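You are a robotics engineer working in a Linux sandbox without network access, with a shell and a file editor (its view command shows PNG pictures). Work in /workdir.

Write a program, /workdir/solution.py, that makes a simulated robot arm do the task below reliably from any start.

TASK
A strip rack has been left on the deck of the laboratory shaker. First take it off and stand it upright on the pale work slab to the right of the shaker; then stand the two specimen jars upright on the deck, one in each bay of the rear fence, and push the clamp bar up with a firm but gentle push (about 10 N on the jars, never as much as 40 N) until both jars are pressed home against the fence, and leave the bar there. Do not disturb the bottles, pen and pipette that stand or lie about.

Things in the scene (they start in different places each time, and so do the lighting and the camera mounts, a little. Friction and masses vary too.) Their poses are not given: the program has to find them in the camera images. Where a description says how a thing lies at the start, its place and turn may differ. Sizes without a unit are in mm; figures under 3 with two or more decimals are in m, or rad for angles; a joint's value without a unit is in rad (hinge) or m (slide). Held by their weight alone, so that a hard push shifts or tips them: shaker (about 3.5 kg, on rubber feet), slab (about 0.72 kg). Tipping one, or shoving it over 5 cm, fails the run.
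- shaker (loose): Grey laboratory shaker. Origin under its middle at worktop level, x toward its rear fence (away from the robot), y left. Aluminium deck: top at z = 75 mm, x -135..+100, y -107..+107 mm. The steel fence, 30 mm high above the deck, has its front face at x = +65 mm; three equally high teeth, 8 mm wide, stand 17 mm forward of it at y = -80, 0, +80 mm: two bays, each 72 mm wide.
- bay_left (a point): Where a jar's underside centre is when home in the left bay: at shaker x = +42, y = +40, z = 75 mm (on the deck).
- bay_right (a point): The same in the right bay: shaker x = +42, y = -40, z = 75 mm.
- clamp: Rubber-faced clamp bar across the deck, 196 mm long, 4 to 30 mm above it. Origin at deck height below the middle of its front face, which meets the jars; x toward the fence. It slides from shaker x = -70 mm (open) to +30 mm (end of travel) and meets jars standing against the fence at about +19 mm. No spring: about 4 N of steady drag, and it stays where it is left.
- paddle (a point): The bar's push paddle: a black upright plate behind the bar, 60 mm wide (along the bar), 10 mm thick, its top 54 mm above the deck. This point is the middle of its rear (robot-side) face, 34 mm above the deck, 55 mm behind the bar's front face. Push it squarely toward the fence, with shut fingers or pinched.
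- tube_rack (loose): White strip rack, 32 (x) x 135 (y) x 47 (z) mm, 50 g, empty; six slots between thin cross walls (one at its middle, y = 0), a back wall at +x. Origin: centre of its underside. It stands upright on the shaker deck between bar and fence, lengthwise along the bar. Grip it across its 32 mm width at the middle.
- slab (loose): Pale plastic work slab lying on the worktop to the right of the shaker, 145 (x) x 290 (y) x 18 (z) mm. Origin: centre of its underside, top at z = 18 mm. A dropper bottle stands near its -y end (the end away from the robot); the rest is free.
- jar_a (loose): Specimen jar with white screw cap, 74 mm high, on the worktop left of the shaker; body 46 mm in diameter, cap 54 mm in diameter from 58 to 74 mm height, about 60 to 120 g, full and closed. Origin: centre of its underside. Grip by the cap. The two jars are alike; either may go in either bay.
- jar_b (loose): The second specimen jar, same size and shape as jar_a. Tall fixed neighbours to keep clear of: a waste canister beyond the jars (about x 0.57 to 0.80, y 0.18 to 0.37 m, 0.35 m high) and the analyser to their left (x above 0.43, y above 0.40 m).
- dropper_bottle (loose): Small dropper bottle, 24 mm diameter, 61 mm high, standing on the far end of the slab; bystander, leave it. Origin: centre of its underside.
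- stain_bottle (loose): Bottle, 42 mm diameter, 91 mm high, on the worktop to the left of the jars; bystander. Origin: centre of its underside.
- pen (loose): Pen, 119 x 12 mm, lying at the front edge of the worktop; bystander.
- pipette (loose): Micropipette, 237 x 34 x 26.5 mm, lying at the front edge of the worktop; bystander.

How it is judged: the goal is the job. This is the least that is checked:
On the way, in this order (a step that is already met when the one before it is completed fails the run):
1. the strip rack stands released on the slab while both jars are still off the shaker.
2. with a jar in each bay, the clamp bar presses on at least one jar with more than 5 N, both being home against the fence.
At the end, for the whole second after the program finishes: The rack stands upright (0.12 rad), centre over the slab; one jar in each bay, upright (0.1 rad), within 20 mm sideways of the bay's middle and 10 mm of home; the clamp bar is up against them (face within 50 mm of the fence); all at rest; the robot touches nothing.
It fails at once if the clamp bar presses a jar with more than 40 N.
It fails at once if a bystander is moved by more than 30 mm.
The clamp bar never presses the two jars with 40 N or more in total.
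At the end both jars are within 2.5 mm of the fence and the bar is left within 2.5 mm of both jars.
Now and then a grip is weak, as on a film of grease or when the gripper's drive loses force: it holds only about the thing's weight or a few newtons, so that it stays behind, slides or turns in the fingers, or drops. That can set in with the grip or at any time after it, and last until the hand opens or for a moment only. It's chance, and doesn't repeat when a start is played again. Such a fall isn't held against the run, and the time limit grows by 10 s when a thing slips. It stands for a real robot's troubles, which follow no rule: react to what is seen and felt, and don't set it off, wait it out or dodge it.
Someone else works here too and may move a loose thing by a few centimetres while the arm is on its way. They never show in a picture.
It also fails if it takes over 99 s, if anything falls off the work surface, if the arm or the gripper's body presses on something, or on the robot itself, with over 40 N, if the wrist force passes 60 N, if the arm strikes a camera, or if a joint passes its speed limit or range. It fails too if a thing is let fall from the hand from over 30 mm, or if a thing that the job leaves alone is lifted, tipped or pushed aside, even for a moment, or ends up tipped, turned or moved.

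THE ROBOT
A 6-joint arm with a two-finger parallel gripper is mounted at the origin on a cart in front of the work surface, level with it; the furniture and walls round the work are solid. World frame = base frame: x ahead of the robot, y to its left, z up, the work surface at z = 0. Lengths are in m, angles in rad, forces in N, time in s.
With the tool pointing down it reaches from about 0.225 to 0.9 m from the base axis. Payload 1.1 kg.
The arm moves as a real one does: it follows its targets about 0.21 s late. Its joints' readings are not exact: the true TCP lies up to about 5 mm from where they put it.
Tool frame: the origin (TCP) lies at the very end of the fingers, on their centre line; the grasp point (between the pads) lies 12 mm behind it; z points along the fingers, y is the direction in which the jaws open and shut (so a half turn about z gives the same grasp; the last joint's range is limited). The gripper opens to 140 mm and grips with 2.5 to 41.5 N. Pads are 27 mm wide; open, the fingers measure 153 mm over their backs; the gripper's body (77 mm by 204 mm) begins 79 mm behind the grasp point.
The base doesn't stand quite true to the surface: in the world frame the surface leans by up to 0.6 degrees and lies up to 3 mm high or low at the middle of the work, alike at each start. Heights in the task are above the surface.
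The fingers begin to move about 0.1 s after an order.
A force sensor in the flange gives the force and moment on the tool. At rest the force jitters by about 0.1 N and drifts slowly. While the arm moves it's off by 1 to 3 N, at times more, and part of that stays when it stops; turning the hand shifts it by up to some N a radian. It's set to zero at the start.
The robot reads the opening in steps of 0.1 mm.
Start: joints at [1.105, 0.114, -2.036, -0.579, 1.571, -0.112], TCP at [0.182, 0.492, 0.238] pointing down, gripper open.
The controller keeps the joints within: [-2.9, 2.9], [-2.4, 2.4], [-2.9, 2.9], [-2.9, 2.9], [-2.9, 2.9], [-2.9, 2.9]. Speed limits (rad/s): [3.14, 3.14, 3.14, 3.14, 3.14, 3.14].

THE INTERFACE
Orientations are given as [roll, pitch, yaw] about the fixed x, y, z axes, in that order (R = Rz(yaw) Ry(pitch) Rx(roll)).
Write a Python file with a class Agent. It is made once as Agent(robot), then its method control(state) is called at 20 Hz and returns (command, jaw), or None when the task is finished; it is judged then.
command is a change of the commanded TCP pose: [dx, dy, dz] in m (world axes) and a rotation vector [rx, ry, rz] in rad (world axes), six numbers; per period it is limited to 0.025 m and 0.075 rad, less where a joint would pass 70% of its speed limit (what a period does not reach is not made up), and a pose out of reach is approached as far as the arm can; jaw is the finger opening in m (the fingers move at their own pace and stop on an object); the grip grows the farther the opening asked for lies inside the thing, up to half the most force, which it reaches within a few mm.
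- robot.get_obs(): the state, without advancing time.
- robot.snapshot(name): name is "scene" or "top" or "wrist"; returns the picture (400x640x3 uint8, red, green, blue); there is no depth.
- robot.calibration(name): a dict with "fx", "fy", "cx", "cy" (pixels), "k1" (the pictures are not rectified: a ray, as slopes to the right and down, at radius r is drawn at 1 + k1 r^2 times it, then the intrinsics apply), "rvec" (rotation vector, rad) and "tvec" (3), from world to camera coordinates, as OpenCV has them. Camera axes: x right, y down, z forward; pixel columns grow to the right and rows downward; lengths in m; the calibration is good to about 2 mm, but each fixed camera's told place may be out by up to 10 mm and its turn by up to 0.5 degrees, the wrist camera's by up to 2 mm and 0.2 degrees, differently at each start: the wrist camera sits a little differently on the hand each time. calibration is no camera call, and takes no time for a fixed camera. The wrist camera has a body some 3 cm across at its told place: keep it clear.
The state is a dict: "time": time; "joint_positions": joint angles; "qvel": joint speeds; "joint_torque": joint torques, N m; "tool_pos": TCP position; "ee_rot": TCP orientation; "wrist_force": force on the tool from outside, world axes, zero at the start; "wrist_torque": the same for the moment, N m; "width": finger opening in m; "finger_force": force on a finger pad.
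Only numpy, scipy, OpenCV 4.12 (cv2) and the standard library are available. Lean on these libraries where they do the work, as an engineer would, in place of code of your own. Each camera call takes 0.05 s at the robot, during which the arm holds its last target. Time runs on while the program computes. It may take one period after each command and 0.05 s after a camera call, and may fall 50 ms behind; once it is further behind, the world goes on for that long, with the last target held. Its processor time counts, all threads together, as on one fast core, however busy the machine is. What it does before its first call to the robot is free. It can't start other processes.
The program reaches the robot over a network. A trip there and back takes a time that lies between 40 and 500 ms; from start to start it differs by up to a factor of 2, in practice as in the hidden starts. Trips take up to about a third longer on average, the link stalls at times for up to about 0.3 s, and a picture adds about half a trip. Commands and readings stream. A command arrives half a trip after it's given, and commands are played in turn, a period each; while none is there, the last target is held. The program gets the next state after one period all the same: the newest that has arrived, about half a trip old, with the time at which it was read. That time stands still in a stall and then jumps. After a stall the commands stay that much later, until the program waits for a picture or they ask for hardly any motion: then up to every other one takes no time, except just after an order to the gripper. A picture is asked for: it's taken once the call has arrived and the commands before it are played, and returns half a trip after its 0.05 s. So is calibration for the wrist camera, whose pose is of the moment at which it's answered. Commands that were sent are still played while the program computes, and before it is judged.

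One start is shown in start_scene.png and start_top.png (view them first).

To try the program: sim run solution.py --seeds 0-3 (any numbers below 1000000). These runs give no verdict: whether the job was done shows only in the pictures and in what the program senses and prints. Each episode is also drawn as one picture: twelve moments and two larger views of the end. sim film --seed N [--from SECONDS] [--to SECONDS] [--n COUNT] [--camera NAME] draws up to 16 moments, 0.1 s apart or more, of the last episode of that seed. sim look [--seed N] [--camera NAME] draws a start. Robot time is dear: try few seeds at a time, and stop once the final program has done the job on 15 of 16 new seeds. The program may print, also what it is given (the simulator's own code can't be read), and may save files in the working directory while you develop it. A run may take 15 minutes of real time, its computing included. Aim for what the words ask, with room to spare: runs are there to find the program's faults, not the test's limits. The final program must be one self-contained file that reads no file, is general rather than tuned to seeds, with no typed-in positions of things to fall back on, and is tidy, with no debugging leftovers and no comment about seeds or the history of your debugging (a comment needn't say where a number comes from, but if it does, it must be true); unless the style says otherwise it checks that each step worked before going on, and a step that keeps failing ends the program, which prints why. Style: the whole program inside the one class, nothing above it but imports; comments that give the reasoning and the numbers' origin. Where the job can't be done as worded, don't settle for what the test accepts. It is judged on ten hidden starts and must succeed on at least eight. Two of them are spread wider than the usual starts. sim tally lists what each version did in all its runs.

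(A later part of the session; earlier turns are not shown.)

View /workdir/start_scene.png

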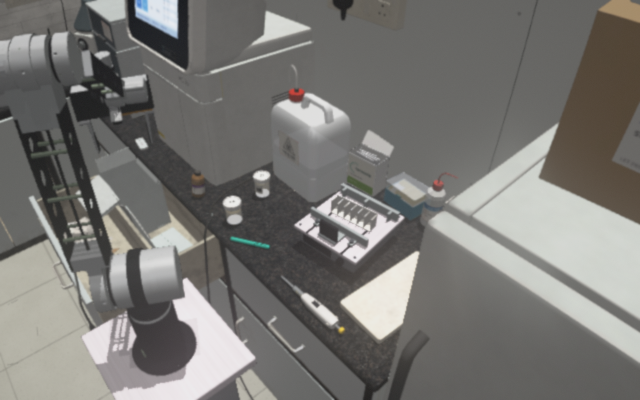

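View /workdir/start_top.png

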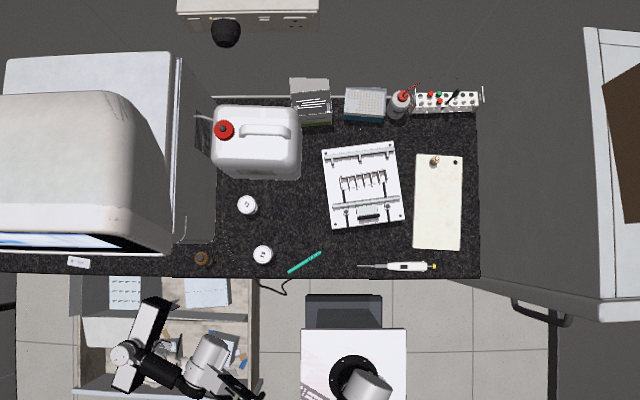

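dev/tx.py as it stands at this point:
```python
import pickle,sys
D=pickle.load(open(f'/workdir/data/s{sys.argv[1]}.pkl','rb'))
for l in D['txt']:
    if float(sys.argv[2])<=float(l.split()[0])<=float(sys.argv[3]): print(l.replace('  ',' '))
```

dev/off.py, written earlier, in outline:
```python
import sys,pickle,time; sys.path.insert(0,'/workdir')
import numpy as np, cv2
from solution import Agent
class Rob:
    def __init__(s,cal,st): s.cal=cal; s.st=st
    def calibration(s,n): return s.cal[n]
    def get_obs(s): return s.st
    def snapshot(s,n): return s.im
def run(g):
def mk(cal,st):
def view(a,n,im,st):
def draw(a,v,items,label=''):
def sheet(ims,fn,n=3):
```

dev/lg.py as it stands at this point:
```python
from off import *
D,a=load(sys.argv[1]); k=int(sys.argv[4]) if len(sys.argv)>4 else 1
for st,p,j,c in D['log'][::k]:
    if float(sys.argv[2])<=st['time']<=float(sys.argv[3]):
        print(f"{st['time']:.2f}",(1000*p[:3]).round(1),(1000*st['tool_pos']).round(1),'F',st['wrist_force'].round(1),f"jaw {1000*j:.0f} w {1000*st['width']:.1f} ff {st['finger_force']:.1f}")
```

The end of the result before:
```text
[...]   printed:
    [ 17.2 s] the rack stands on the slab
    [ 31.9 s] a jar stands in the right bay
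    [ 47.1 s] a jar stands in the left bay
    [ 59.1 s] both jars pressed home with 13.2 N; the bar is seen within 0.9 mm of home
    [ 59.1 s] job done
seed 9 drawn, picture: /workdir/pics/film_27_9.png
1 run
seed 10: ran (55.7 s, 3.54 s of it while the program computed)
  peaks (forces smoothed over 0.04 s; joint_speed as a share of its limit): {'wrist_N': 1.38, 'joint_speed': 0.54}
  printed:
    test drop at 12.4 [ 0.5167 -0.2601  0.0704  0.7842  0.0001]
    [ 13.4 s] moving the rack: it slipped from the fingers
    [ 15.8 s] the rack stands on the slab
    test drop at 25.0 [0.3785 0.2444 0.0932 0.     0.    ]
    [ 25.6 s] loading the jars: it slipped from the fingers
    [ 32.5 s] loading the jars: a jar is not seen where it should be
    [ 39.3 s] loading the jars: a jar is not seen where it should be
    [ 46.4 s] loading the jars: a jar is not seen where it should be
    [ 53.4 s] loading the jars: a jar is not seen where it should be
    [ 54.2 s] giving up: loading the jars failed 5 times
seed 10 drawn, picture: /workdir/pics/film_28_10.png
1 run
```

```bash
cd /workdir; cp data/s10.pkl data/s10a.pkl; python3 dev/tx.py 10 24 33; python3 - <<'E'
import pickle,cv2,numpy as np
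P=pickle.load(open('data/s10.pkl','rb'))['pics']
z=lambda a:cv2.resize(a[110:310,180:500],None,fx=2,fy=2,interpolation=cv2.INTER_CUBIC)
cv2.imwrite('/tmp/a.png',np.hstack([z(P[-2][1]),P[-1][1]])[...,::-1])
E
```

View /tmp/a.png

```text
24.5 pic10 CAP1 fit 0.49 at [367.5 273.  27.4] d [-0.  0.5 -0. ]
24.5 pic10 CAP12 fit 0.49 at [367.5 273.  27.4] d [-0.  0.5 -0. ]
24.5  move [0.418 0.146 0.142 0.  0.  ] [0.468 0.02 0.205 0.  0.  ] [ 0.582 -0.088 0.205 0.   0.  ] [ 0.582 -0.088 0.155 0.   0.  ]
25.6 ** loading the jars: it slipped from the fingers
25.9  move [0.438 0.094 0.228 0.  0.  ]
26.5  move [0.494 0.034 0.232 0.502 0.  ] [ 0.55 -0.027 0.236 1.004 0.  ] [ 0.598 -0.079 0.236 1.434 0.  ] [ 0.598 -0.079 0.236 1.434 0.  ]
29.0 pic11 deck fit 0.76 at [592.9 -49.  -4.4] rpy [ 0.   0.  -0.136] d [ 0.1 -0.6 -0.1] cpu 0.01
29.0 pic11 deck fit 0.76 at [592.8 -49.  -4.3] rpy [ 0.   0.  -0.136] d [ 0. -0.6 -0. ] cpu 0.10
29.0 pic11 paddle fit 0.80 at [531.5 -40.6 70.6] rpy [ 0.   0.  -0.136] d [-41.6  5.7  0. ] cpu 0.00
29.0 pic11 CAP50 fit 0.39 at [ 552. -104.  70.6] d [-40.8 -55.  0. ]
29.0 pic11 CAP50 fit 0.39 at [ 552. -104.  70.6] d [-40.8 -55.  0. ]
29.4 pic12 jar fit 1.00 at [468.9 293.4  0. ] rpy [0. 0. 0.] d [-51.1 93.4  0. ] cpu 0.03
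29.4 pic12 jar fit 0.76 at [349.3 211.  0. ] rpy [0. 0. 0.] d [-170.7  11.   0. ] cpu 0.03
29.7 pic13 jar fit 1.00 at [468.9 293.4  0. ] rpy [0. 0. 0.] d [-51.1 93.4  0. ] cpu 0.03
29.7 pic13 jar fit 0.77 at [348.9 211.1  0. ] rpy [0. 0. 0.] d [-171.1  11.1  0. ] cpu 0.03
29.7  move [ 0.56 -0.037 0.236 1.219 -0.  ] [ 0.522 0.005 0.236 1.004 -0.  ] [ 0.434 0.105 0.172 0.502 -0.  ] [ 0.345 0.204 0.108 0.  -0.  ]
32.5 pic14 jar fit 0.47 at [346.5 214.9 -4.3] rpy [0. 0. 0.] d [ 1.3 11.4 0. ] cpu 0.01
32.5 pic14 CAP50 fit 0.36 at [334.2 196.  -4.3] d [-11.  -7.5  0. ]
32.5 ** loading the jars: a jar is not seen where it should be
32.8  move [0.345 0.204 0.168 0.  0.  ]
```

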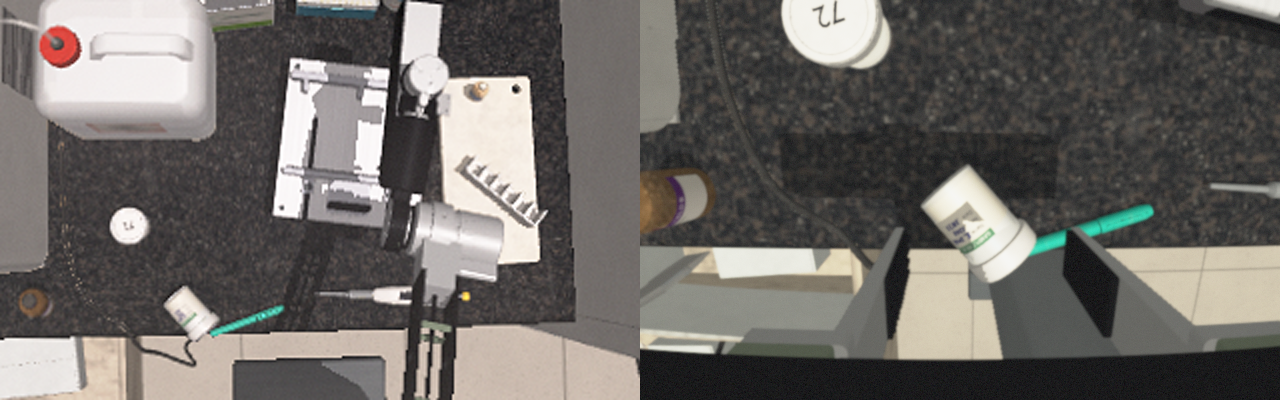

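```bash
cd /workdir; sim run solution.py --seeds 100-107 | tee /tmp/f1.txt
```

```text
seed 100: ran (59.08 s, 2.02 s of it while the program computed)
  peaks (forces smoothed over 0.04 s; joint_speed as a share of its limit): {'wrist_N': 23.69, 'joint_speed': 0.58}
  printed:
    [ 16.5 s] the rack stands on the slab
    [ 31.6 s] a jar stands in the right bay
    [ 45.8 s] a jar stands in the left bay
    [ 57.6 s] both jars pressed home with 13.6 N; the bar is seen within 0.5 mm of home
    [ 57.6 s] job done
seed 101: ran (59.44 s, 2.19 s of it while the program computed)
  peaks (forces smoothed over 0.04 s; joint_speed as a share of its limit): {'wrist_N': 21.86, 'joint_speed': 0.45}
  printed:
    [ 16.9 s] the rack stands on the slab
    [ 31.9 s] a jar stands in the right bay
    [ 46.5 s] a jar stands in the left bay
    [ 58.0 s] both jars pressed home with 13.2 N; the bar is seen within 1.0 mm of home
    [ 58.0 s] job done
seed 102: ran (72.64 s, 2.44 s of it while the program computed)
  peaks (forces smoothed over 0.04 s; joint_speed as a share of its limit): {'wrist_N': 24.93, 'joint_speed': 0.49}; upsets: ['jar_a was moved 26 mm at 24.1 s']
  printed:
    [  8.8 s] moving the rack: the grip is weak
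    [ 22.1 s] the rack stands on the slab
    [ 28.3 s] loading the jars: the grip is weak
    [ 45.6 s] a jar stands in the right bay
    [ 59.4 s] a jar stands in the left bay
    [ 71.2 s] both jars pressed home with 13.6 N; the bar is seen within 0.9 mm of home
    [ 71.2 s] job done
seed 103: ran (57.5 s, 2.17 s of it while the program computed)
  peaks (forces smoothed over 0.04 s; joint_speed as a share of its limit): {'wrist_N': 24.34, 'joint_speed': 0.51}; upsets: ['jar_a was moved 18 mm at 2.0 s']
  printed:
    [ 16.0 s] the rack stands on the slab
    [ 30.4 s] a jar stands in the right bay
    [ 44.6 s] a jar stands in the left bay
    [ 56.1 s] both jars pressed home with 13.3 N; the bar is seen within 1.1 mm of home
    [ 56.1 s] job done
seed 104: ran (57.07 s, 2.24 s of it while the program computed)
  peaks (forces smoothed over 0.04 s; joint_speed as a share of its limit): {'wrist_N': 25.22, 'joint_speed': 0.49}
  printed:
    [ 15.7 s] the rack stands on the slab
    [ 30.7 s] a jar stands in the right bay
    [ 43.8 s] a jar stands in the left bay
    [ 55.6 s] both jars pressed home with 13.4 N; the bar is seen within 0.5 mm of home
    [ 55.6 s] job done
seed 105: ran (59.02 s, 2.46 s of it while the program computed)
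  peaks (forces smoothed over 0.04 s; joint_speed as a share of its limit): {'wrist_N': 22.46, 'joint_speed': 0.53}; upsets: ['jar_a was moved 29 mm at 18.6 s']
  printed:
    [ 16.4 s] the rack stands on the slab
    [ 30.9 s] a jar stands in the right bay
    [ 45.8 s] a jar stands in the left bay
    [ 57.6 s] both jars pressed home with 13.4 N; the bar is seen within 1.5 mm of home
    [ 57.6 s] job done
seed 106: ran (62.04 s, 2.5 s of it while the program computed)
  peaks (forces smoothed over 0.04 s; joint_speed as a share of its limit): {'wrist_N': 24.26, 'joint_speed': 0.44}
  printed:
    [ 17.3 s] the rack stands on the slab
    [ 33.9 s] a jar stands in the right bay
    [ 48.2 s] a jar stands in the left bay
    [ 60.6 s] both jars pressed home with 13.4 N; the bar is seen within 1.2 mm of home
    [ 60.6 s] job done
seed 107: ran (58.81 s, 2.11 s of it while the program computed)
  peaks (forces smoothed over 0.04 s; joint_speed as a share of its limit): {'wrist_N': 23.97, 'joint_speed': 0.4}
  printed:
    [ 16.6 s] the rack stands on the slab
    [ 31.3 s] a jar stands in the right bay
    [ 45.8 s] a jar stands in the left bay
    [ 57.4 s] both jars pressed home with 13.6 N; the bar is seen within 1.0 mm of home
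    [ 57.4 s] job done
seed 100 drawn, picture: /workdir/pics/film_36_100.png
seed 101 drawn, picture: /workdir/pics/film_36_101.png
seed 102 drawn, picture: /workdir/pics/film_36_102.png
seed 103 drawn, picture: /workdir/pics/film_36_103.png
seed 104 drawn, picture: /workdir/pics/film_36_104.png
seed 105 drawn, picture: /workdir/pics/film_36_105.png
seed 106 drawn, picture: /workdir/pics/film_36_106.png
seed 107 drawn, picture: /workdir/pics/film_36_107.png
8 run
```

```bash
cd /workdir; cat > dev/ends.py <<'E'
import sys,re,subprocess,cv2,numpy as np
rows=[]
for s,f in re.findall(r'seed (\d+) drawn, picture: (\S+)',open(sys.argv[1]).read()):
    im=cv2.imread(f); w,t=im[675:,:600],im[675:,600:]
    st=cv2.imread(subprocess.check_output(['sim','look','--seed',s,'--camera','top'],text=True).split()[-1])
    K=np.array([[464.3,0,322.6],[0,464.3,198.9],[0,0,1]]); st=cv2.undistort(st,K,np.array([-.128,0,0,0]))
    sift=cv2.SIFT_create(); (k1,d1),(k2,d2)=sift.detectAndCompute(st,None),sift.detectAndCompute(t,None)
    m=cv2.BFMatcher(crossCheck=True).match(d1,d2); H,_=cv2.findHomography(np.float32([k1[x.queryIdx].pt for x in m]),np.float32([k2[x.trainIdx].pt for x in m]),cv2.RANSAC,1.5)
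    st=cv2.warpPerspective(st,H,(600,450)); b=cv2.addWeighted(st,.4,t,.6,0)[110:335,140:500]
    o=np.hstack([cv2.resize(w,(450,338)),cv2.resize(b,(540,338),interpolation=cv2.INTER_CUBIC)]); cv2.putText(o,s,(455,22),0,.7,(0,255,255),2); rows.append(o)
rows+=[0*rows[0]]*(len(rows)%2)
cv2.imwrite('/tmp/a.png',np.vstack([np.hstack(rows[i:i+2]) for i in range(0,len(rows),2)]))
E
python3 dev/ends.py /tmp/f1.txt; for m in $(grep -o 'def _[a-z_]*' solution.py | cut -c5-); do [ $(grep -c "\b$m\b" solution.py) -lt 2 ] && echo unused $m; done; for c in $(grep -oE '\b[A-Z][A-Z_]{3,}\b' solution.py | sort -u); do [ $(grep -c "\b$c\b" solution.py) -lt 2 ] && echo unused $c; done; grep -n -i 'seed\|open(' solution.py
```

View /tmp/a.png

```text
unused __init__
unused BORDER_CONSTANT
unused MORPH_BLACKHAT
```

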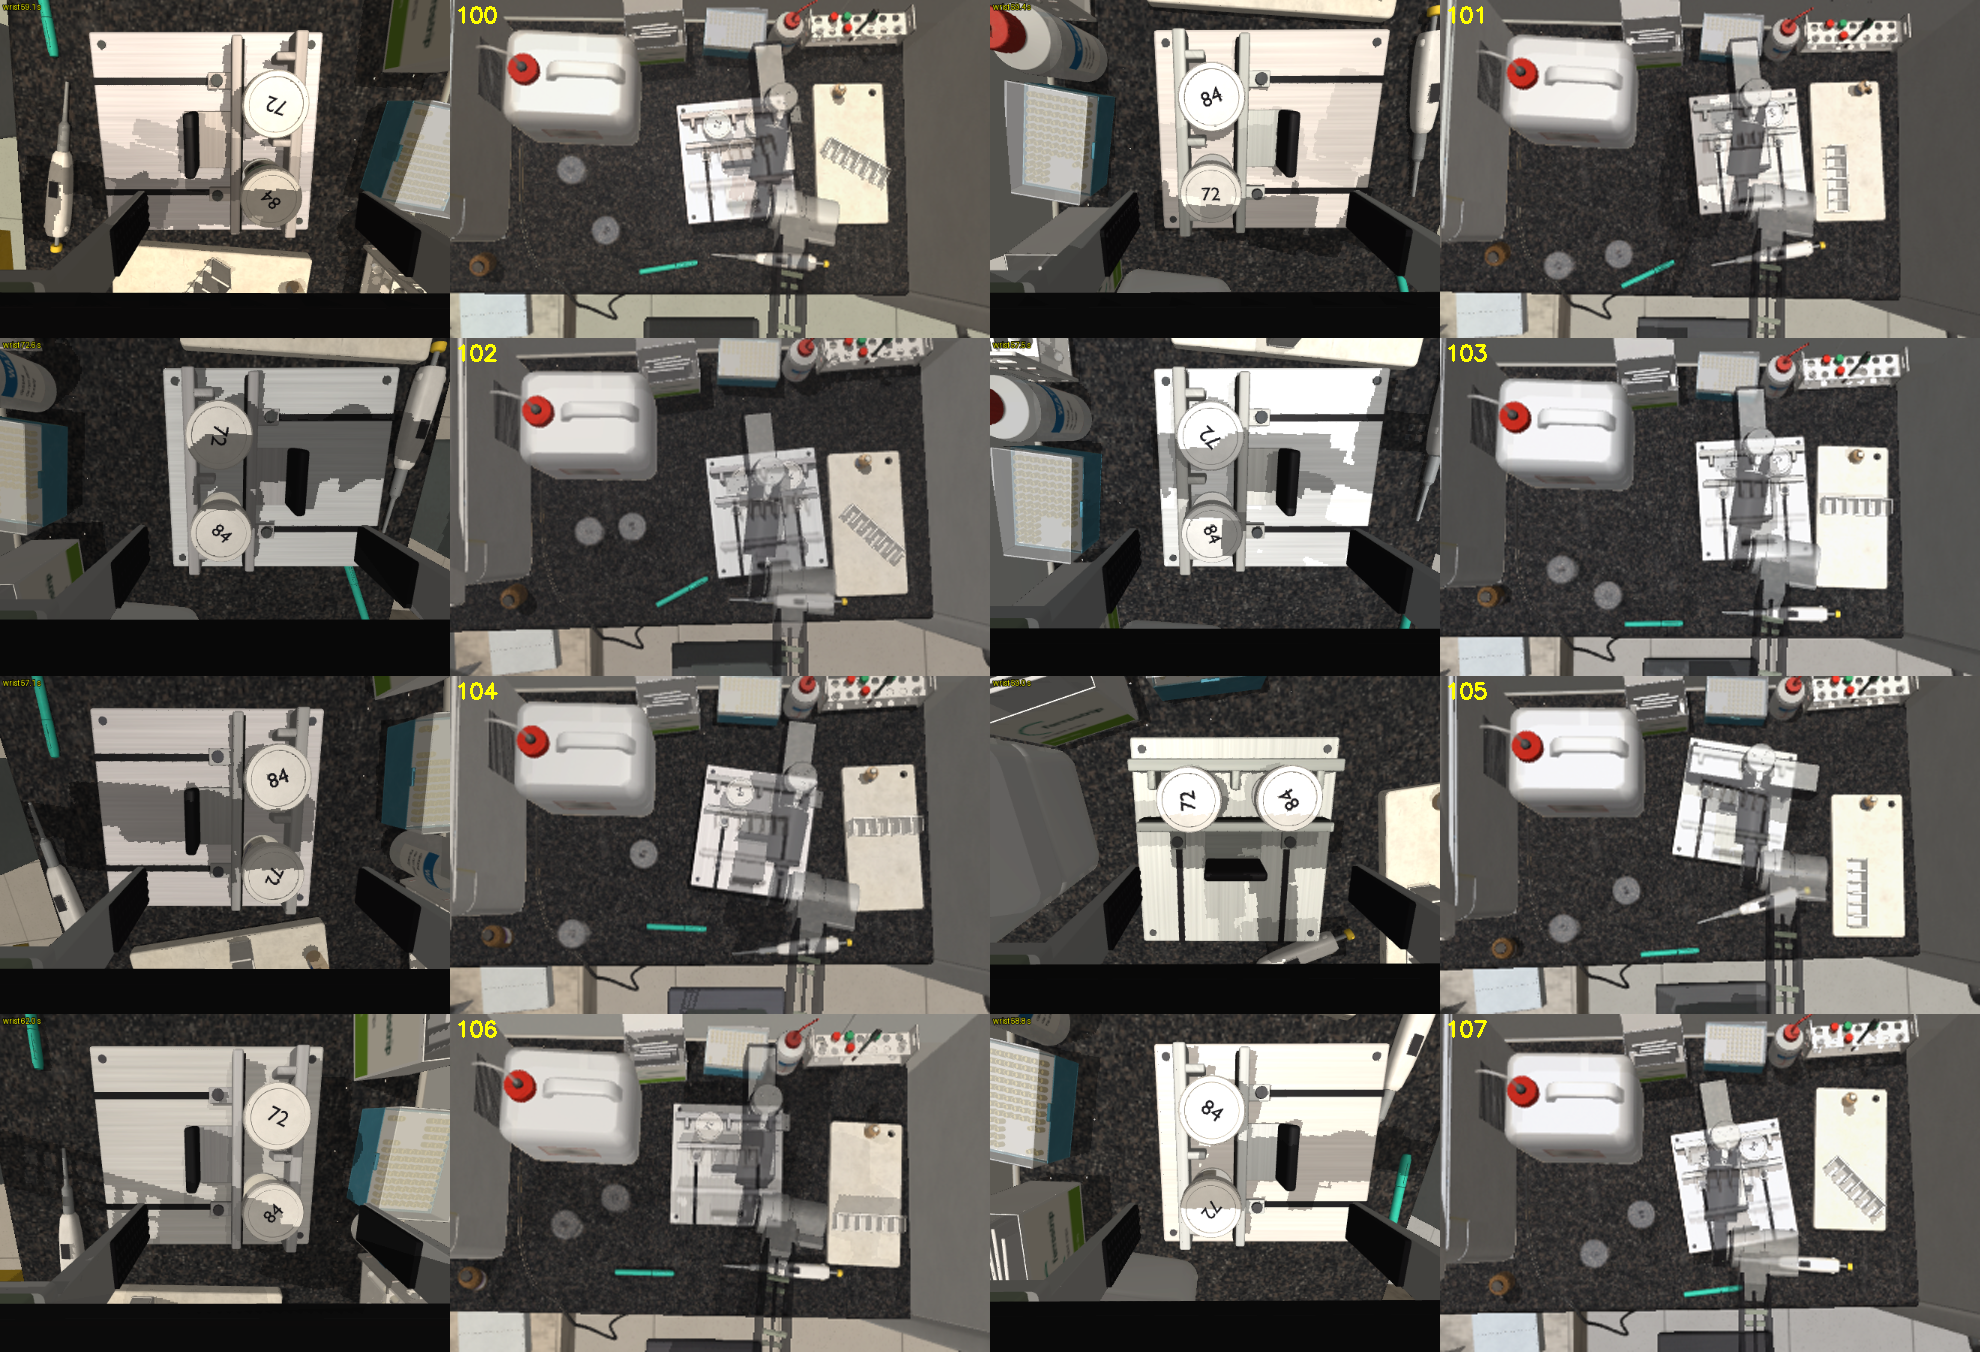

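```bash
cd /workdir; sim run solution.py --seeds 5208-5215 | tee /tmp/f2.txt; python3 dev/ends.py /tmp/f2.txt
```

View /tmp/a.png

```text
seed 5208: ran (58.38 s, 2.43 s of it while the program computed)
  peaks (forces smoothed over 0.04 s; joint_speed as a share of its limit): {'wrist_N': 24.34, 'joint_speed': 0.37}; upsets: ['jar_a was moved 28 mm at 17.4 s']
  printed:
    [ 15.6 s] the rack stands on the slab
    [ 31.6 s] a jar stands in the right bay
    [ 45.9 s] a jar stands in the left bay
    [ 56.9 s] both jars pressed home with 13.6 N; the bar is seen within 0.9 mm of home
    [ 56.9 s] job done
seed 5209: ran (57.23 s, 2.35 s of it while the program computed)
  peaks (forces smoothed over 0.04 s; joint_speed as a share of its limit): {'wrist_N': 24.01, 'joint_speed': 0.35}; upsets: ['jar_a was moved 24 mm at 18.0 s']
  printed:
    [ 16.1 s] the rack stands on the slab
    [ 31.2 s] a jar stands in the right bay
    [ 44.9 s] a jar stands in the left bay
    [ 55.8 s] both jars pressed home with 13.7 N; the bar is seen within 0.5 mm of home
    [ 55.8 s] job done
seed 5210: ran (62.18 s, 2.53 s of it while the program computed)
  peaks (forces smoothed over 0.04 s; joint_speed as a share of its limit): {'wrist_N': 21.91, 'joint_speed': 0.53}; upsets: ['jar_a was moved 33 mm at 18.9 s']
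  printed:
    [ 17.2 s] the rack stands on the slab
    [ 33.5 s] a jar stands in the right bay
    [ 48.2 s] a jar stands in the left bay
    [ 60.7 s] both jars pressed home with 13.8 N; the bar is seen within 1.7 mm of home
    [ 60.7 s] job done
seed 5211: ran (57.48 s, 2.2 s of it while the program computed)
  peaks (forces smoothed over 0.04 s; joint_speed as a share of its limit): {'wrist_N': 23.21, 'joint_speed': 0.41}; upsets: ['jar_a was moved 24 mm at 1.5 s']
  printed:
    [ 16.2 s] the rack stands on the slab
    [ 30.5 s] a jar stands in the right bay
    [ 45.0 s] a jar stands in the left bay
    [ 56.0 s] both jars pressed home with 13.4 N; the bar is seen within 1.2 mm of home
    [ 56.0 s] job done
seed 5212: ran (63.18 s, 2.42 s of it while the program computed)
  peaks (forces smoothed over 0.04 s; joint_speed as a share of its limit): {'wrist_N': 23.4, 'joint_speed': 0.56}; upsets: ['jar_a was moved 22 mm at 19.9 s']
  printed:
    [ 17.3 s] the rack stands on the slab
    [ 33.5 s] a jar stands in the right bay
    [ 49.1 s] a jar stands in the left bay
    [ 61.7 s] both jars pressed home with 13.8 N; the bar is seen within 1.3 mm of home
    [ 61.7 s] job done
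seed 5213: ran (61.95 s, 2.34 s of it while the program computed)
  peaks (forces smoothed over 0.04 s; joint_speed as a share of its limit): {'wrist_N': 23.0, 'joint_speed': 0.57}
  printed:
    [ 17.1 s] the rack stands on the slab
    [ 32.7 s] a jar stands in the right bay
    [ 47.7 s] a jar stands in the left bay
    [ 60.5 s] both jars pressed home with 13.7 N; the bar is seen within 0.4 mm of home
    [ 60.5 s] job done
seed 5214: ran (60.87 s, 2.44 s of it while the program computed)
  peaks (forces smoothed over 0.04 s; joint_speed as a share of its limit): {'wrist_N': 23.18, 'joint_speed': 0.42}; upsets: ['jar_a was moved 29 mm at 18.4 s']
  printed:
    [ 16.4 s] the rack stands on the slab
    [ 32.6 s] a jar stands in the right bay
    [ 47.4 s] a jar stands in the left bay
    [ 59.4 s] both jars pressed home with 13.5 N; the bar is seen within 1.0 mm of home
    [ 59.4 s] job done
seed 5215: ran (59.37 s, 2.12 s of it while the program computed)
  peaks (forces smoothed over 0.04 s; joint_speed as a share of its limit): {'wrist_N': 22.64, 'joint_speed': 0.37}
  printed:
    [ 16.5 s] the rack stands on the slab
    [ 30.7 s] a jar stands in the right bay
    [ 45.8 s] a jar stands in the left bay
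    [ 57.9 s] both jars pressed home with 13.3 N; the bar is seen within 1.2 mm of home
    [ 57.9 s] job done
seed 5208 drawn, picture: /workdir/pics/film_44_5208.png
seed 5209 drawn, picture: /workdir/pics/film_44_5209.png
seed 5210 drawn, picture: /workdir/pics/film_44_5210.png
seed 5211 drawn, picture: /workdir/pics/film_44_5211.png
seed 5212 drawn, picture: /workdir/pics/film_44_5212.png
seed 5213 drawn, picture: /workdir/pics/film_44_5213.png
seed 5214 drawn, picture: /workdir/pics/film_44_5214.png
seed 5215 drawn, picture: /workdir/pics/film_44_5215.png
8 run
```

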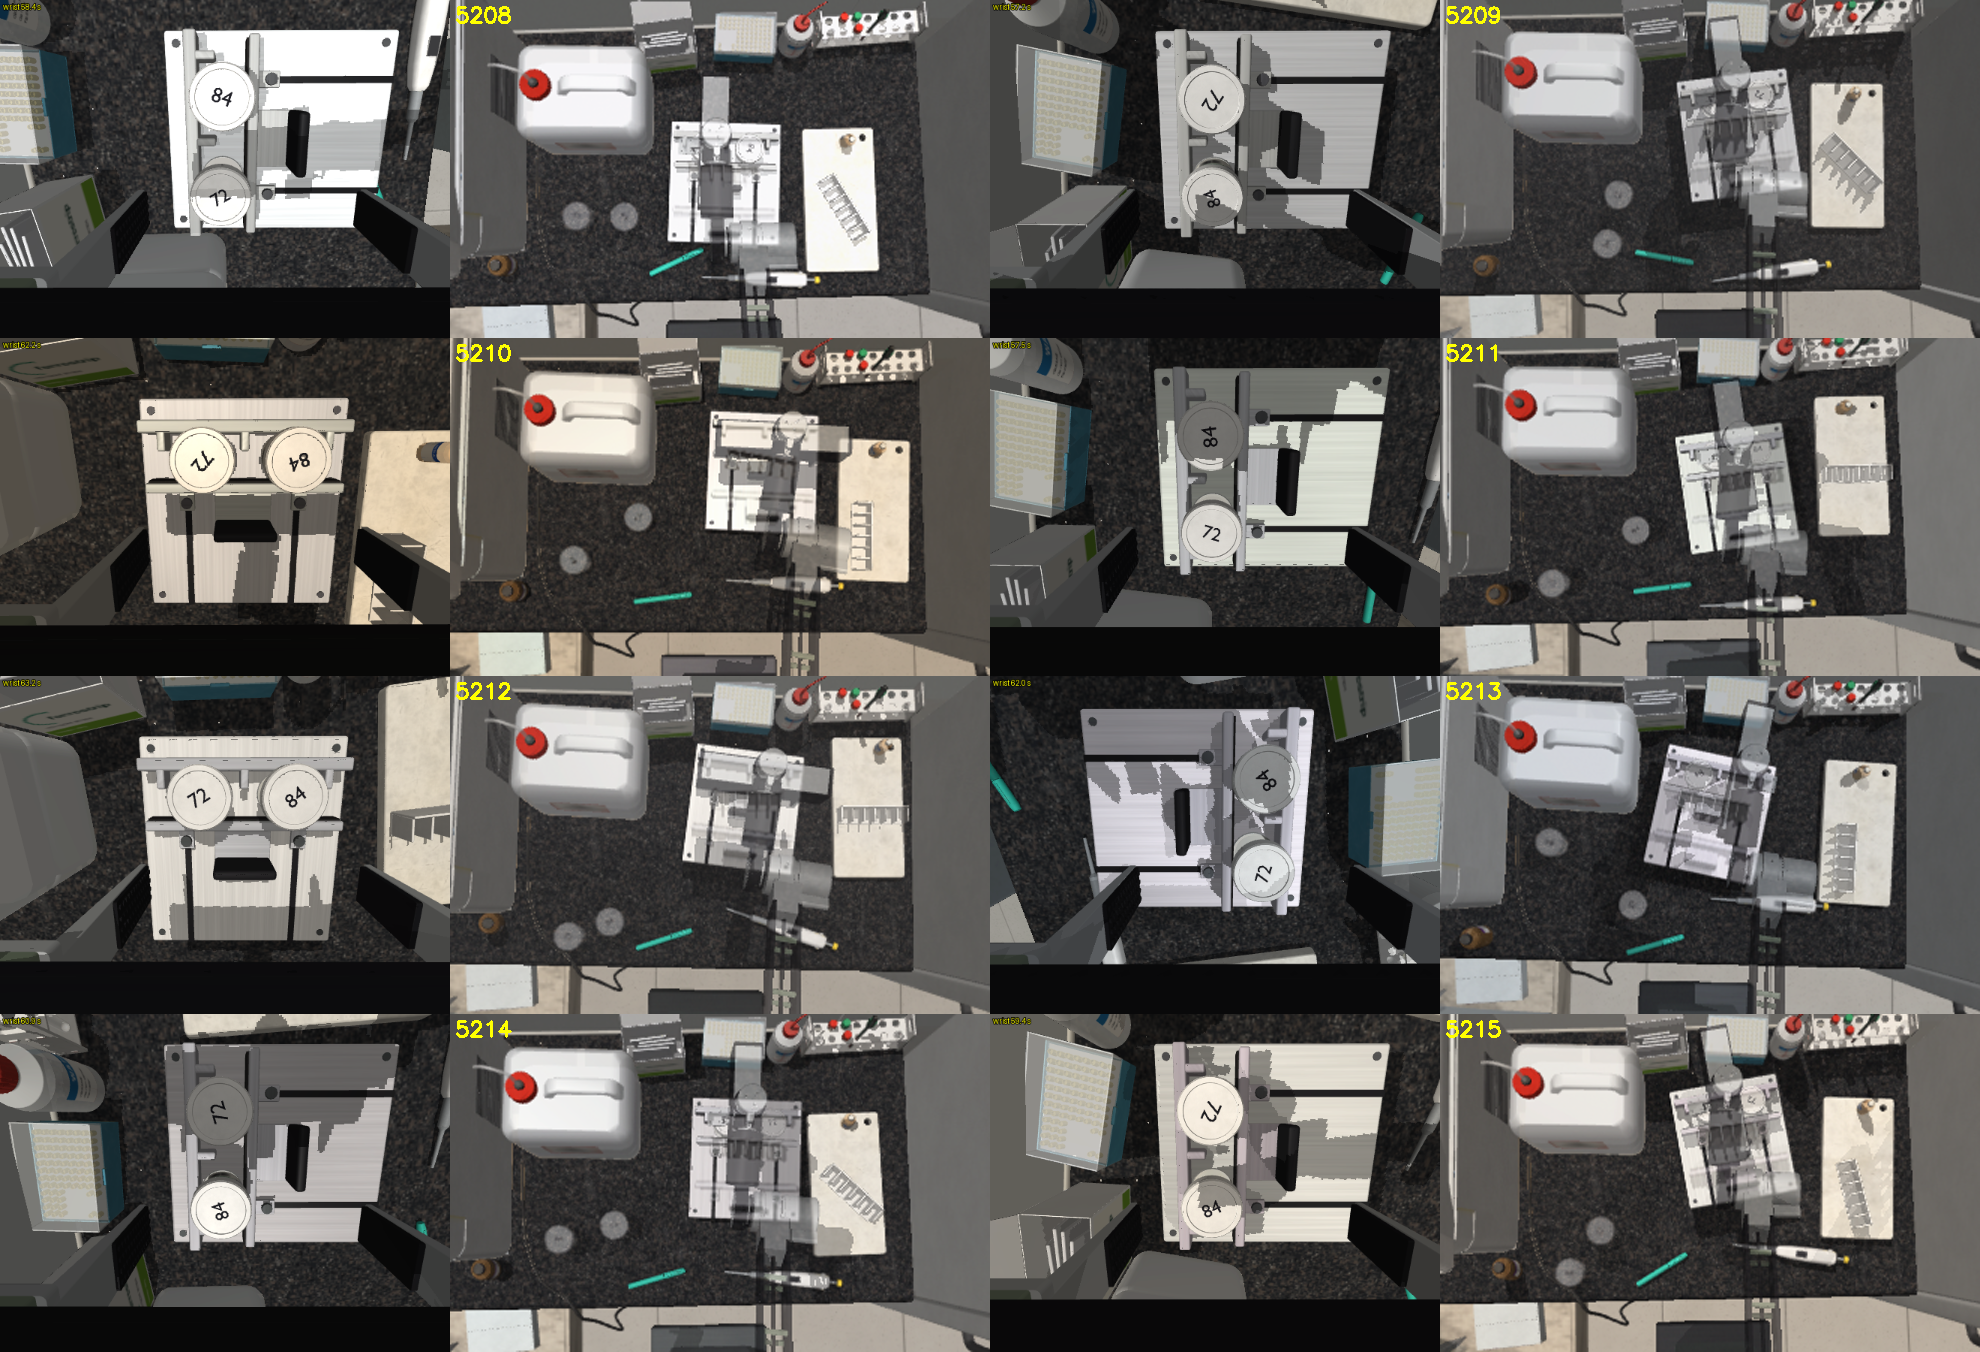

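```bash
cd /workdir; sim tally; cat /tmp/f1.txt /tmp/f2.txt | grep -c 'was moved'; grep -nE '^[a-zA-Z]' solution.py
```

```text
versions 1-2: 4 runs
version 3, dev/run.py: 1 runs, on seeds 11; peak wrist force 23 N, highest fall 0 mm, largest shift of a thing to be left alone 0 mm
version 4, dev/run.py: 4 runs, on seeds 1,5,13,20; peak wrist force 14 N, highest fall 0 mm, largest shift of a thing to be left alone 2 mm
version 5, dev/run.py: 1 runs, on seeds 20; peak wrist force 22 N, highest fall 0 mm, largest shift of a thing to be left alone 2 mm
version 6, dev/run.py: 4 runs, on seeds 1,5,8,13; peak wrist force 60 N, highest fall 0 mm, largest shift of a thing to be left alone 2 mm
version 7, dev/run.py: 4 runs, on seeds 2,5,8,13; peak wrist force 21 N, highest fall 0 mm, largest shift of a thing to be left alone 1 mm
version 8, dev/run.py: 1 runs, on seeds 3; peak wrist force 1 N, highest fall 15 mm, largest shift of a thing to be left alone 0 mm
version 9, dev/run.py: 1 runs, on seeds 4; peak wrist force 12 N, highest fall 39 mm, largest shift of a thing to be left alone 10 mm
version 10, dev/run.py: 1 runs, on seeds 7; peak wrist force 1 N, highest fall 0 mm, largest shift of a thing to be left alone 0 mm
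version 11, dev/run.py: 5 runs, on seeds 6-7,9,14,18; peak wrist force 24 N, highest fall 0 mm, largest shift of a thing to be left alone 1 mm
version 12, dev/run.py: 1 runs, on seeds 9; peak wrist force 23 N, highest fall 0 mm, largest shift of a thing to be left alone 1 mm
version 13, dev/run.py: 1 runs, on seeds 10; peak wrist force 1 N, highest fall 19 mm, largest shift of a thing to be left alone 15 mm
version 14, solution.py as it stands: 16 runs, on seeds 100-107,5208-5215; peak wrist force 25 N, highest fall 0 mm, largest shift of a thing to be left alone 2 mm
9
1:import itertools
2:from collections import deque
3:from types import SimpleNamespace
5:import cv2
6:import numpy as np
7:from scipy.ndimage import uniform_filter1d
8:from scipy.optimize import minimize
9:from scipy.spatial.transform import Rotation
12:class Agent:
```

```bash
cd /workdir; cat > dev/t10.py <<'E'
from off import *
for s in sys.argv[1:]:
    D,a=load(s); tops=[p for p in D['pics'] if p[0]=='top']; g=D['pics'][0][3][1][4]
    f=[a._locate(view(a,*p[:3]),'slab',g,.005,x=(.004,.001),y=(.004,.001),yaw=(.02,.005))[0] for p in tops[:2]]
    d=np.linalg.inv(f[0])@f[1]; L=D['log']
    i=[i for i in range(1,len(L)) if L[i][2]>L[i-1][2] and L[i][0]['finger_force']>10 and L[i][1][1]<-.17][0]
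    F=np.array([l[0]['wrist_force'] for l in L[i-8:i+10]]); F-=F[0]
    print(s,'slab moved',(1000*d[:2,3]).round(1),round(a._yaw(d),3),'peak F',F[F[:,2].argmax()].round(1),'hand yaw',L[i][1][3].round(2), 't',round(L[i][0]['time'],1))
E
python3 dev/t10.py 1 20 11 2 5 6 7 8 9 13 14 18; python3 dev/lg.py 1 13.0 14.6
```

```text
1 slab moved [-0.1  1.6] -0.011 peak F [-2.   2.7 12.8] hand yaw 1.56 t 14.1
20 slab moved [0.8 0.8] -0.002 peak F [-0.9  1.   3.3] hand yaw 0.52 t 13.2
11 slab moved [0.2 0.1] -0.002 peak F [-4.3  1.9 13.1] hand yaw 0.02 t 13.4
2 slab moved [1.2 0.2] 0.015 peak F [-3.2  2.1 11.7] hand yaw 0.77 t 20.1
5 slab moved [-0.5 -2. ] 0.013 peak F [-3.4  1.7 12.4] hand yaw 0.51 t 13.8
6 slab moved [-0.3  0.1] -0.002 peak F [-2.1  1.3 10.9] hand yaw -0.31 t 15.0
7 slab moved [-0.1  0.2] -0.003 peak F [-3.7  1.8 11.4] hand yaw 0.82 t 14.5
8 slab moved [ 0.6 -0.9] 0.006 peak F [-3.9  2.3 13.1] hand yaw -0.04 t 15.1
9 slab moved [ 0.3 -0.9] -0.008 peak F [-2.1  1.7  9.7] hand yaw 0.0 t 15.1
13 slab moved [0.8 0. ] 0.0 peak F [-2.4  2.2 11. ] hand yaw 0.01 t 15.2
14 slab moved [0.6 2.7] -0.005 peak F [-2.5  2.3 12.3] hand yaw 1.52 t 15.2
18 slab moved [-0.6 -0.2] 0.003 peak F [-3.2  1.1 12.8] hand yaw 0.23 t 14.3
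13.00 [ 435.6 -306.4   44.4] [ 435.  -306.4   46.7] F [1.7 0.9 0. ] jaw 22 w 30.7 ff 20.7
13.03 [ 435.6 -306.4   44.4] [ 435.1 -306.5   46. ] F [1.5 1.5 0.2] jaw 22 w 30.7 ff 20.7
13.10 [ 435.6 -306.4   44.4] [ 435.2 -306.6   45.2] F [ 1.5  1.8 -0.1] jaw 22 w 30.7 ff 20.7
13.15 [ 435.6 -306.4   44.4] [ 435.2 -306.6   44.9] F [1.4 1.6 0. ] jaw 22 w 30.7 ff 20.7
13.20 [ 435.6 -306.4   44.4] [ 435.3 -306.7   44.8] F [1.2 1.5 0.1] jaw 22 w 30.7 ff 20.7
13.22 [ 435.6 -306.4   44. ] [ 435.3 -306.7   44.7] F [ 1.4  1.6 -0.1] jaw 22 w 30.7 ff 20.7
13.30 [ 435.6 -306.4   43.7] [ 435.4 -306.7   44.6] F [1.4 2.  0.2] jaw 22 w 30.7 ff 20.7
13.33 [ 435.6 -306.4   43.4] [ 435.4 -306.8   44.6] F [1.5 1.8 0.1] jaw 22 w 30.7 ff 20.7
13.39 [ 435.6 -306.4   43.1] [ 435.3 -306.8   44.5] F [1.5 1.8 0. ] jaw 22 w 30.7 ff 20.7
13.44 [ 435.6 -306.4   42.8] [ 435.3 -306.7   44.4] F [1.4 1.6 0. ] jaw 22 w 30.7 ff 20.7
13.50 [ 435.6 -306.4   42.4] [ 435.3 -306.7   44.4] F [1.5 1.8 0.3] jaw 22 w 30.7 ff 20.7
13.55 [ 435.6 -306.4   42.1] [ 435.3 -306.7   44.2] F [1.7 1.9 0.2] jaw 22 w 30.7 ff 20.7
13.59 [ 435.6 -306.4   41.8] [ 435.3 -306.7   44.1] F [1.7 1.5 0.2] jaw 22 w 30.7 ff 20.7
13.65 [ 435.6 -306.4   41.5] [ 435.3 -306.7   43.8] F [ 1.8  1.8 -0.1] jaw 22 w 30.7 ff 20.7
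13.68 [ 435.6 -306.4   41.2] [ 435.3 -306.7   43.6] F [ 1.8  1.8 -0.1] jaw 22 w 30.7 ff 20.7
13.75 [ 435.6 -306.4   40.8] [ 435.3 -306.7   43.1] F [ 1.7  2.  -0.1] jaw 22 w 30.7 ff 20.7
13.80 [ 435.6 -306.4   40.5] [ 435.2 -306.7   42.8] F [ 1.9  1.9 -0.4] jaw 22 w 30.7 ff 20.7
13.84 [ 435.6 -306.4   40.2] [ 435.2 -306.7   42.5] F [ 1.7  2.  -0.7] jaw 22 w 30.7 ff 20.7
13.89 [ 435.6 -306.4   39.9] [ 435.2 -306.7   42.2] F [ 1.6  1.9 -0.7] jaw 22 w 30.7 ff 20.7
13.95 [ 435.6 -306.4   39.6] [ 435.3 -306.7   41.9] F [0.5 2.6 2.5] jaw 22 w 30.7 ff 20.7
14.00 [ 435.6 -306.4   39.2] [ 435.5 -306.9   41.9] F [1.1 2.6 3.5] jaw 22 w 30.7 ff 20.7
14.05 [ 435.6 -306.4   42.2] [ 435.7 -307.    41.9] F [0.8 3.  5.9] jaw 47 w 30.7 ff 20.7
14.10 [ 435.6 -306.4   42.2] [ 435.9 -307.2   41.9] F [0.1 3.8 7.8] jaw 47 w 30.7 ff 20.7
14.15 [ 435.6 -306.4   42.2] [ 436.  -307.3   41.9] F [0.3 3.9 9.4] jaw 47 w 30.7 ff 20.7
14.20 [ 435.6 -306.4   42.2] [ 436.2 -307.5   41.9] F [ 0.1  4.4 11.1] jaw 47 w 30.7 ff 20.7
14.25 [ 435.6 -306.4   42.2] [ 436.4 -307.6   41.8] F [-0.2  4.6 12.7] jaw 47 w 30.7 ff 20.7
14.28 [ 435.6 -306.4   42.2] [ 436.4 -307.7   41.9] F [-0.1  4.6 11.9] jaw 47 w 30.7 ff 20.8
14.34 [ 435.6 -306.4   42.2] [ 435.7 -307.2   41.2] F [1.6 1.9 0.9] jaw 47 w 35.4 ff 0.0
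14.40 [ 435.6 -306.4   42.2] [ 435.3 -306.8   40.9] F [1.3 1.8 0.4] jaw 47 w 43.1 ff 0.0
14.44 [ 435.6 -306.4   42.2] [ 435.2 -306.7   40.7] F [ 1.2  2.  -0.5] jaw 47 w 45.2 ff 0.0
14.50 [ 435.6 -306.4   42.2] [ 435.  -306.5   40.7] F [ 1.2  2.1 -0.4] jaw 47 w 46.2 ff 0.0
14.54 [ 435.6 -306.4   42.2] [ 435.  -306.5   40.8] F [ 1.5  2.1 -0. ] jaw 47 w 46.5 ff 0.0
14.60 [ 435.6 -306.4   42.2] [ 435.  -306.5   41.1] F [ 1.7  2.1 -0.2] jaw 47 w 46.7 ff 0.0
```

```bash
cd /workdir; cat > dev/t11.py <<'E'
from off import *
import glob
def rel(a,tops,g):
    f=[a._locate(view(a,*p[:3]),'slab',g,.005,x=(.004,.001),y=(.004,.001),yaw=(.02,.005)) for p in tops]
    return ' | '.join(f"t{p[2]['time']:.0f} {(1000*a._within(f[0][0],x)[:2]).round(1)} {a._yaw(x)-a._yaw(f[0][0]):.3f} q{q:.2f}" for p,(x,q) in zip(tops[1:],f[1:]))
for fn in sorted(glob.glob('data/survey*')):
    P,_=pickle.load(open(fn,'rb')); w=[p for p in P if p[1]=='wrist']; a=mk({'top':P[0][3],'wrist':w[0][3]},w[0][4]); a.robot.im=P[0][2]; run(a._survey())
    print('untouched',rel(a,[('top',p[2],p[4]) for p in P if p[1]=='top'],a.slab))
for s in sys.argv[1:]:
    D,a=load(s); print(s,rel(a,[p for p in D['pics'] if p[0]=='top'][:5],D['pics'][0][3][1][4]))
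    if len(D['pics'])>6 and D['pics'][5][3] and D['pics'][5][3][0][0]=='slab':
        g=D['pics'][5][3][0][4]; f=[a._locate(view(a,*D['pics'][i][:3]),'slab',g,.002,x=(.004,.001),y=(.004,.001),yaw=(.02,.005),z=(0,.002))[0] for i in (5,6)]
        print('     wrist before/after',(1000*a._within(*f)).round(1),round(a._yaw(f[1])-a._yaw(f[0]),3))
E
python3 dev/t11.py 1 20 2 5 5a 14 9a 13 7a; python3 - <<'E'
import pickle,cv2,numpy as np
o=[]
for s in ('1','20','5a','9a'):
    P=[p for p in pickle.load(open(f'/workdir/data/s{s}.pkl','rb'))['pics'] if p[0]=='top']
    a,b=[p[1][110:310,160:500].astype('f4') for p in (P[0],P[-1])]; b*=np.median(a)/np.median(b)
    o.append(cv2.resize(np.clip(128+2*(b-a),0,255).astype('u1'),None,fx=2.8,fy=2.8))
cv2.imwrite('/tmp/a.png',np.vstack([np.hstack(o[:2]),np.hstack(o[2:])])[...,::-1])
E
```

View /tmp/a.png

```text
untouched t11 [-0. -0.] -0.000 q0.99
untouched t11 [ 0.  -0.2] 0.001 q1.00
untouched t11 [-0. -0.] 0.001 q0.98
1 t16 [-0.1  1.6] -0.011 q0.67 | t31 [ 0. -0.] -0.000 q0.99
     wrist before/after [ 0.3 -0.3  0.7] 0.001
20 t15 [0.8 0.8] -0.002 q0.83 | t25 [ 0.2 -0. ] 0.001 q0.84 | t26 [ 0.2 -0. ] 0.001 q0.84 | t43 [-0.6  0.1] -0.006 q0.76
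     wrist before/after [-1.4  0.1  1.4] 0.004
2 t22 [1.2 0.2] 0.015 q0.83 | t32 [ 0.1 -0.1] -0.000 q1.00 | t45 [-3.  -5.3] 0.071 q0.80
5 t16 [-0.5 -2. ] 0.013 q0.70 | t30 [-0.9  0.3] 0.008 q0.74
     wrist before/after [ 0.2 -0.1 -0.1] -0.002
5a t15 [0.6 0.4] 0.003 q0.66 | t31 [ 0.2 -0.4] -0.008 q0.91 | t33 [-0.2  0. ] -0.001 q0.84 | t36 [ 0.2 -1.1] -0.008 q0.92
     wrist before/after [-1.9  0.5  3.1] 0.01
14 t18 [0.6 2.7] -0.005 q0.53 | t33 [0.9 0.8] -0.005 q0.82
     wrist before/after [0.3 0.4 0.1] 0.001
9a t18 [ 0.  -1.6] -0.002 q0.78 | t33 [-0.1 -0.4] 0.004 q0.73 | t39 [-0.1  0.1] -0.000 q1.00 | t40 [-0.1 -0. ] -0.000 q1.00
     wrist before/after [-0.2  0.1  0.2] -0.0
13 t18 [0.8 0. ] 0.000 q0.82 | t38 [-0.   0.1] -0.001 q0.92
     wrist before/after [ 1.  -0.   0.4] -0.001
7a t5 [0. 0.] -0.000 q1.00 | t8 [0. 0.] 0.000 q1.00 | t10 [0. 0.] 0.000 q1.00 | t13 [0. 0.] -0.000 q1.00
```

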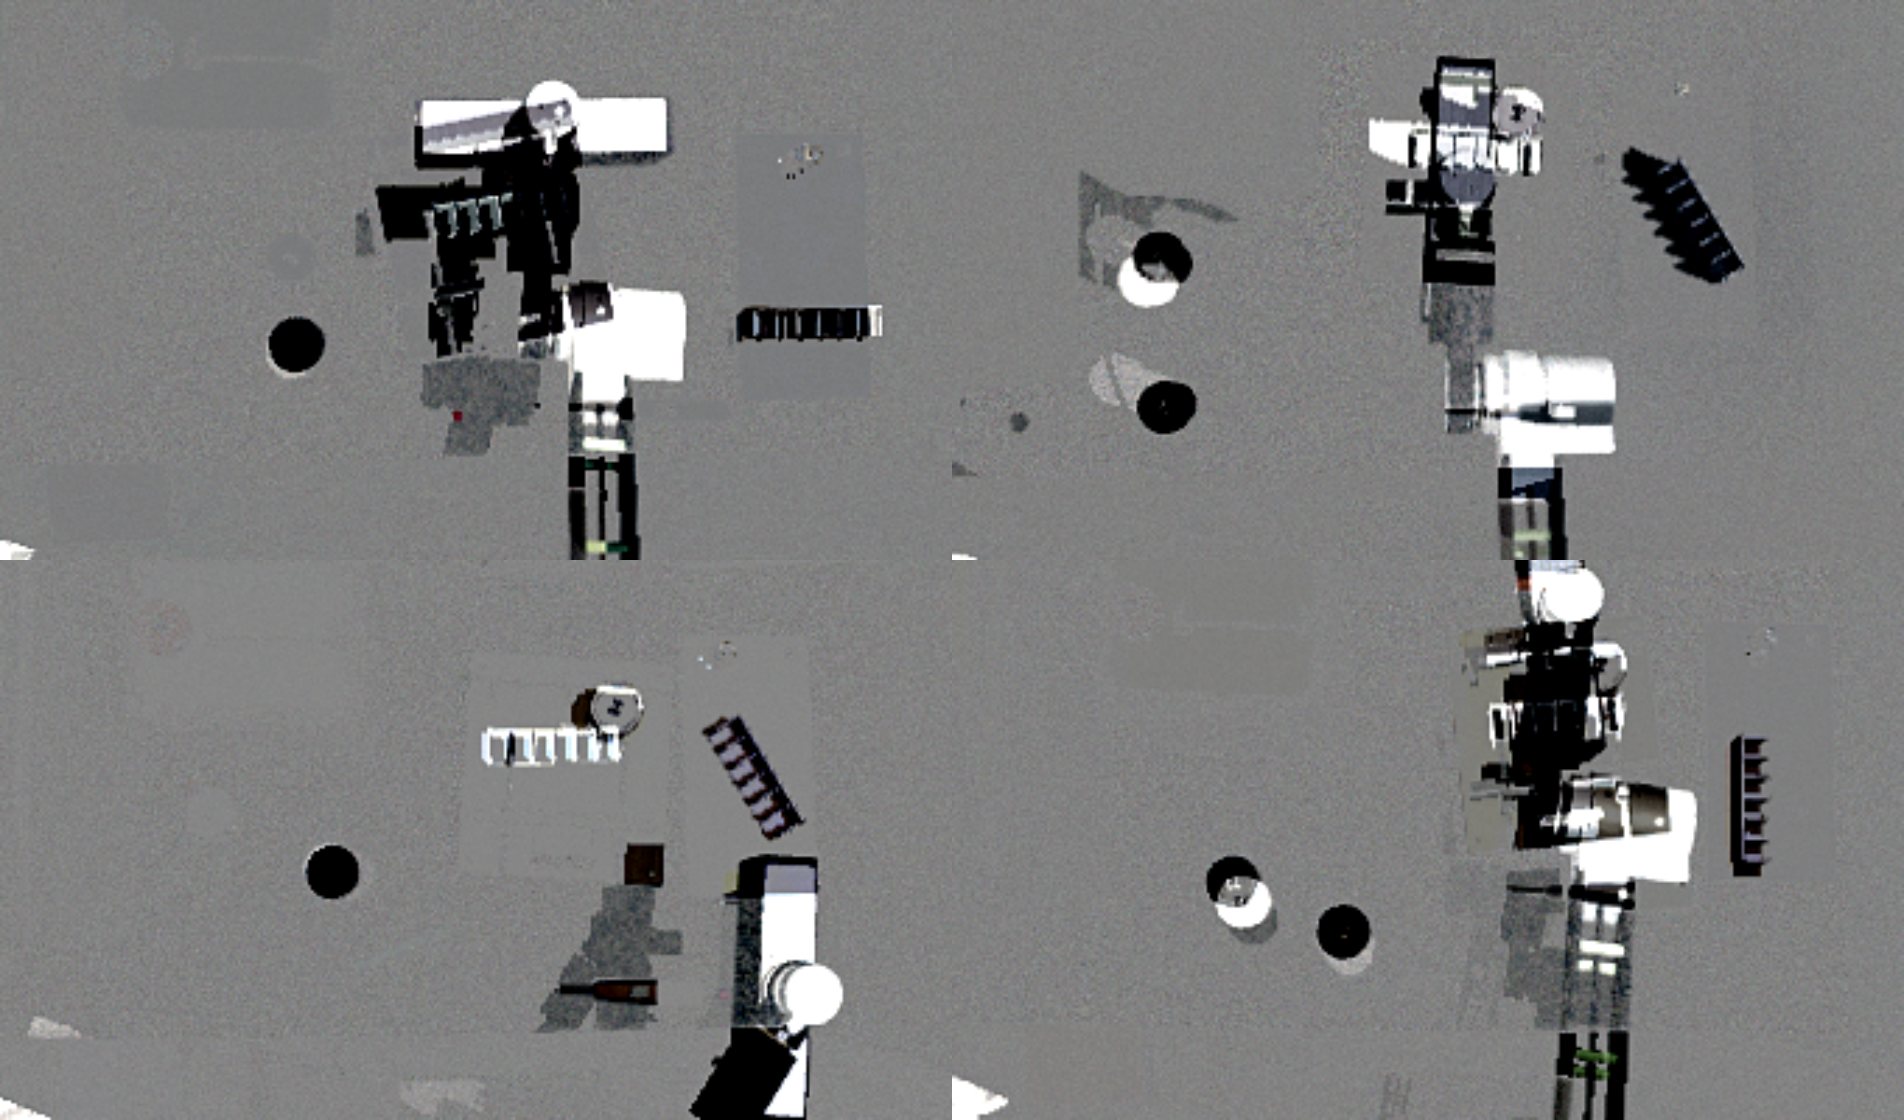

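```bash
cd /workdir; cat > dev/idle.py <<'E'
class Agent:
    def __init__(s,r): pass
    def control(s,st): return None if st['time']>21 else ([0]*6,0.14)
E
sim run dev/idle.py --seeds 1,20 | head -5; sim tally | tail -2
```

```text
seed 1: ran (22.48 s)
  peaks (forces smoothed over 0.04 s; joint_speed as a share of its limit): {'wrist_N': 0.02, 'joint_speed': 0.0}
seed 20: ran (22.41 s)
  peaks (forces smoothed over 0.04 s; joint_speed as a share of its limit): {'wrist_N': 0.02, 'joint_speed': 0.0}
seed 1 drawn, picture: /workdir/pics/film_46_1.png
version 14, solution.py as it stands: 16 runs, on seeds 100-107,5208-5215; peak wrist force 25 N, highest fall 0 mm, largest shift of a thing to be left alone 2 mm
version 15, dev/idle.py: 2 runs, on seeds 1,20; peak wrist force 0 N, highest fall 0 mm, largest shift of a thing to be left alone 2 mm
```

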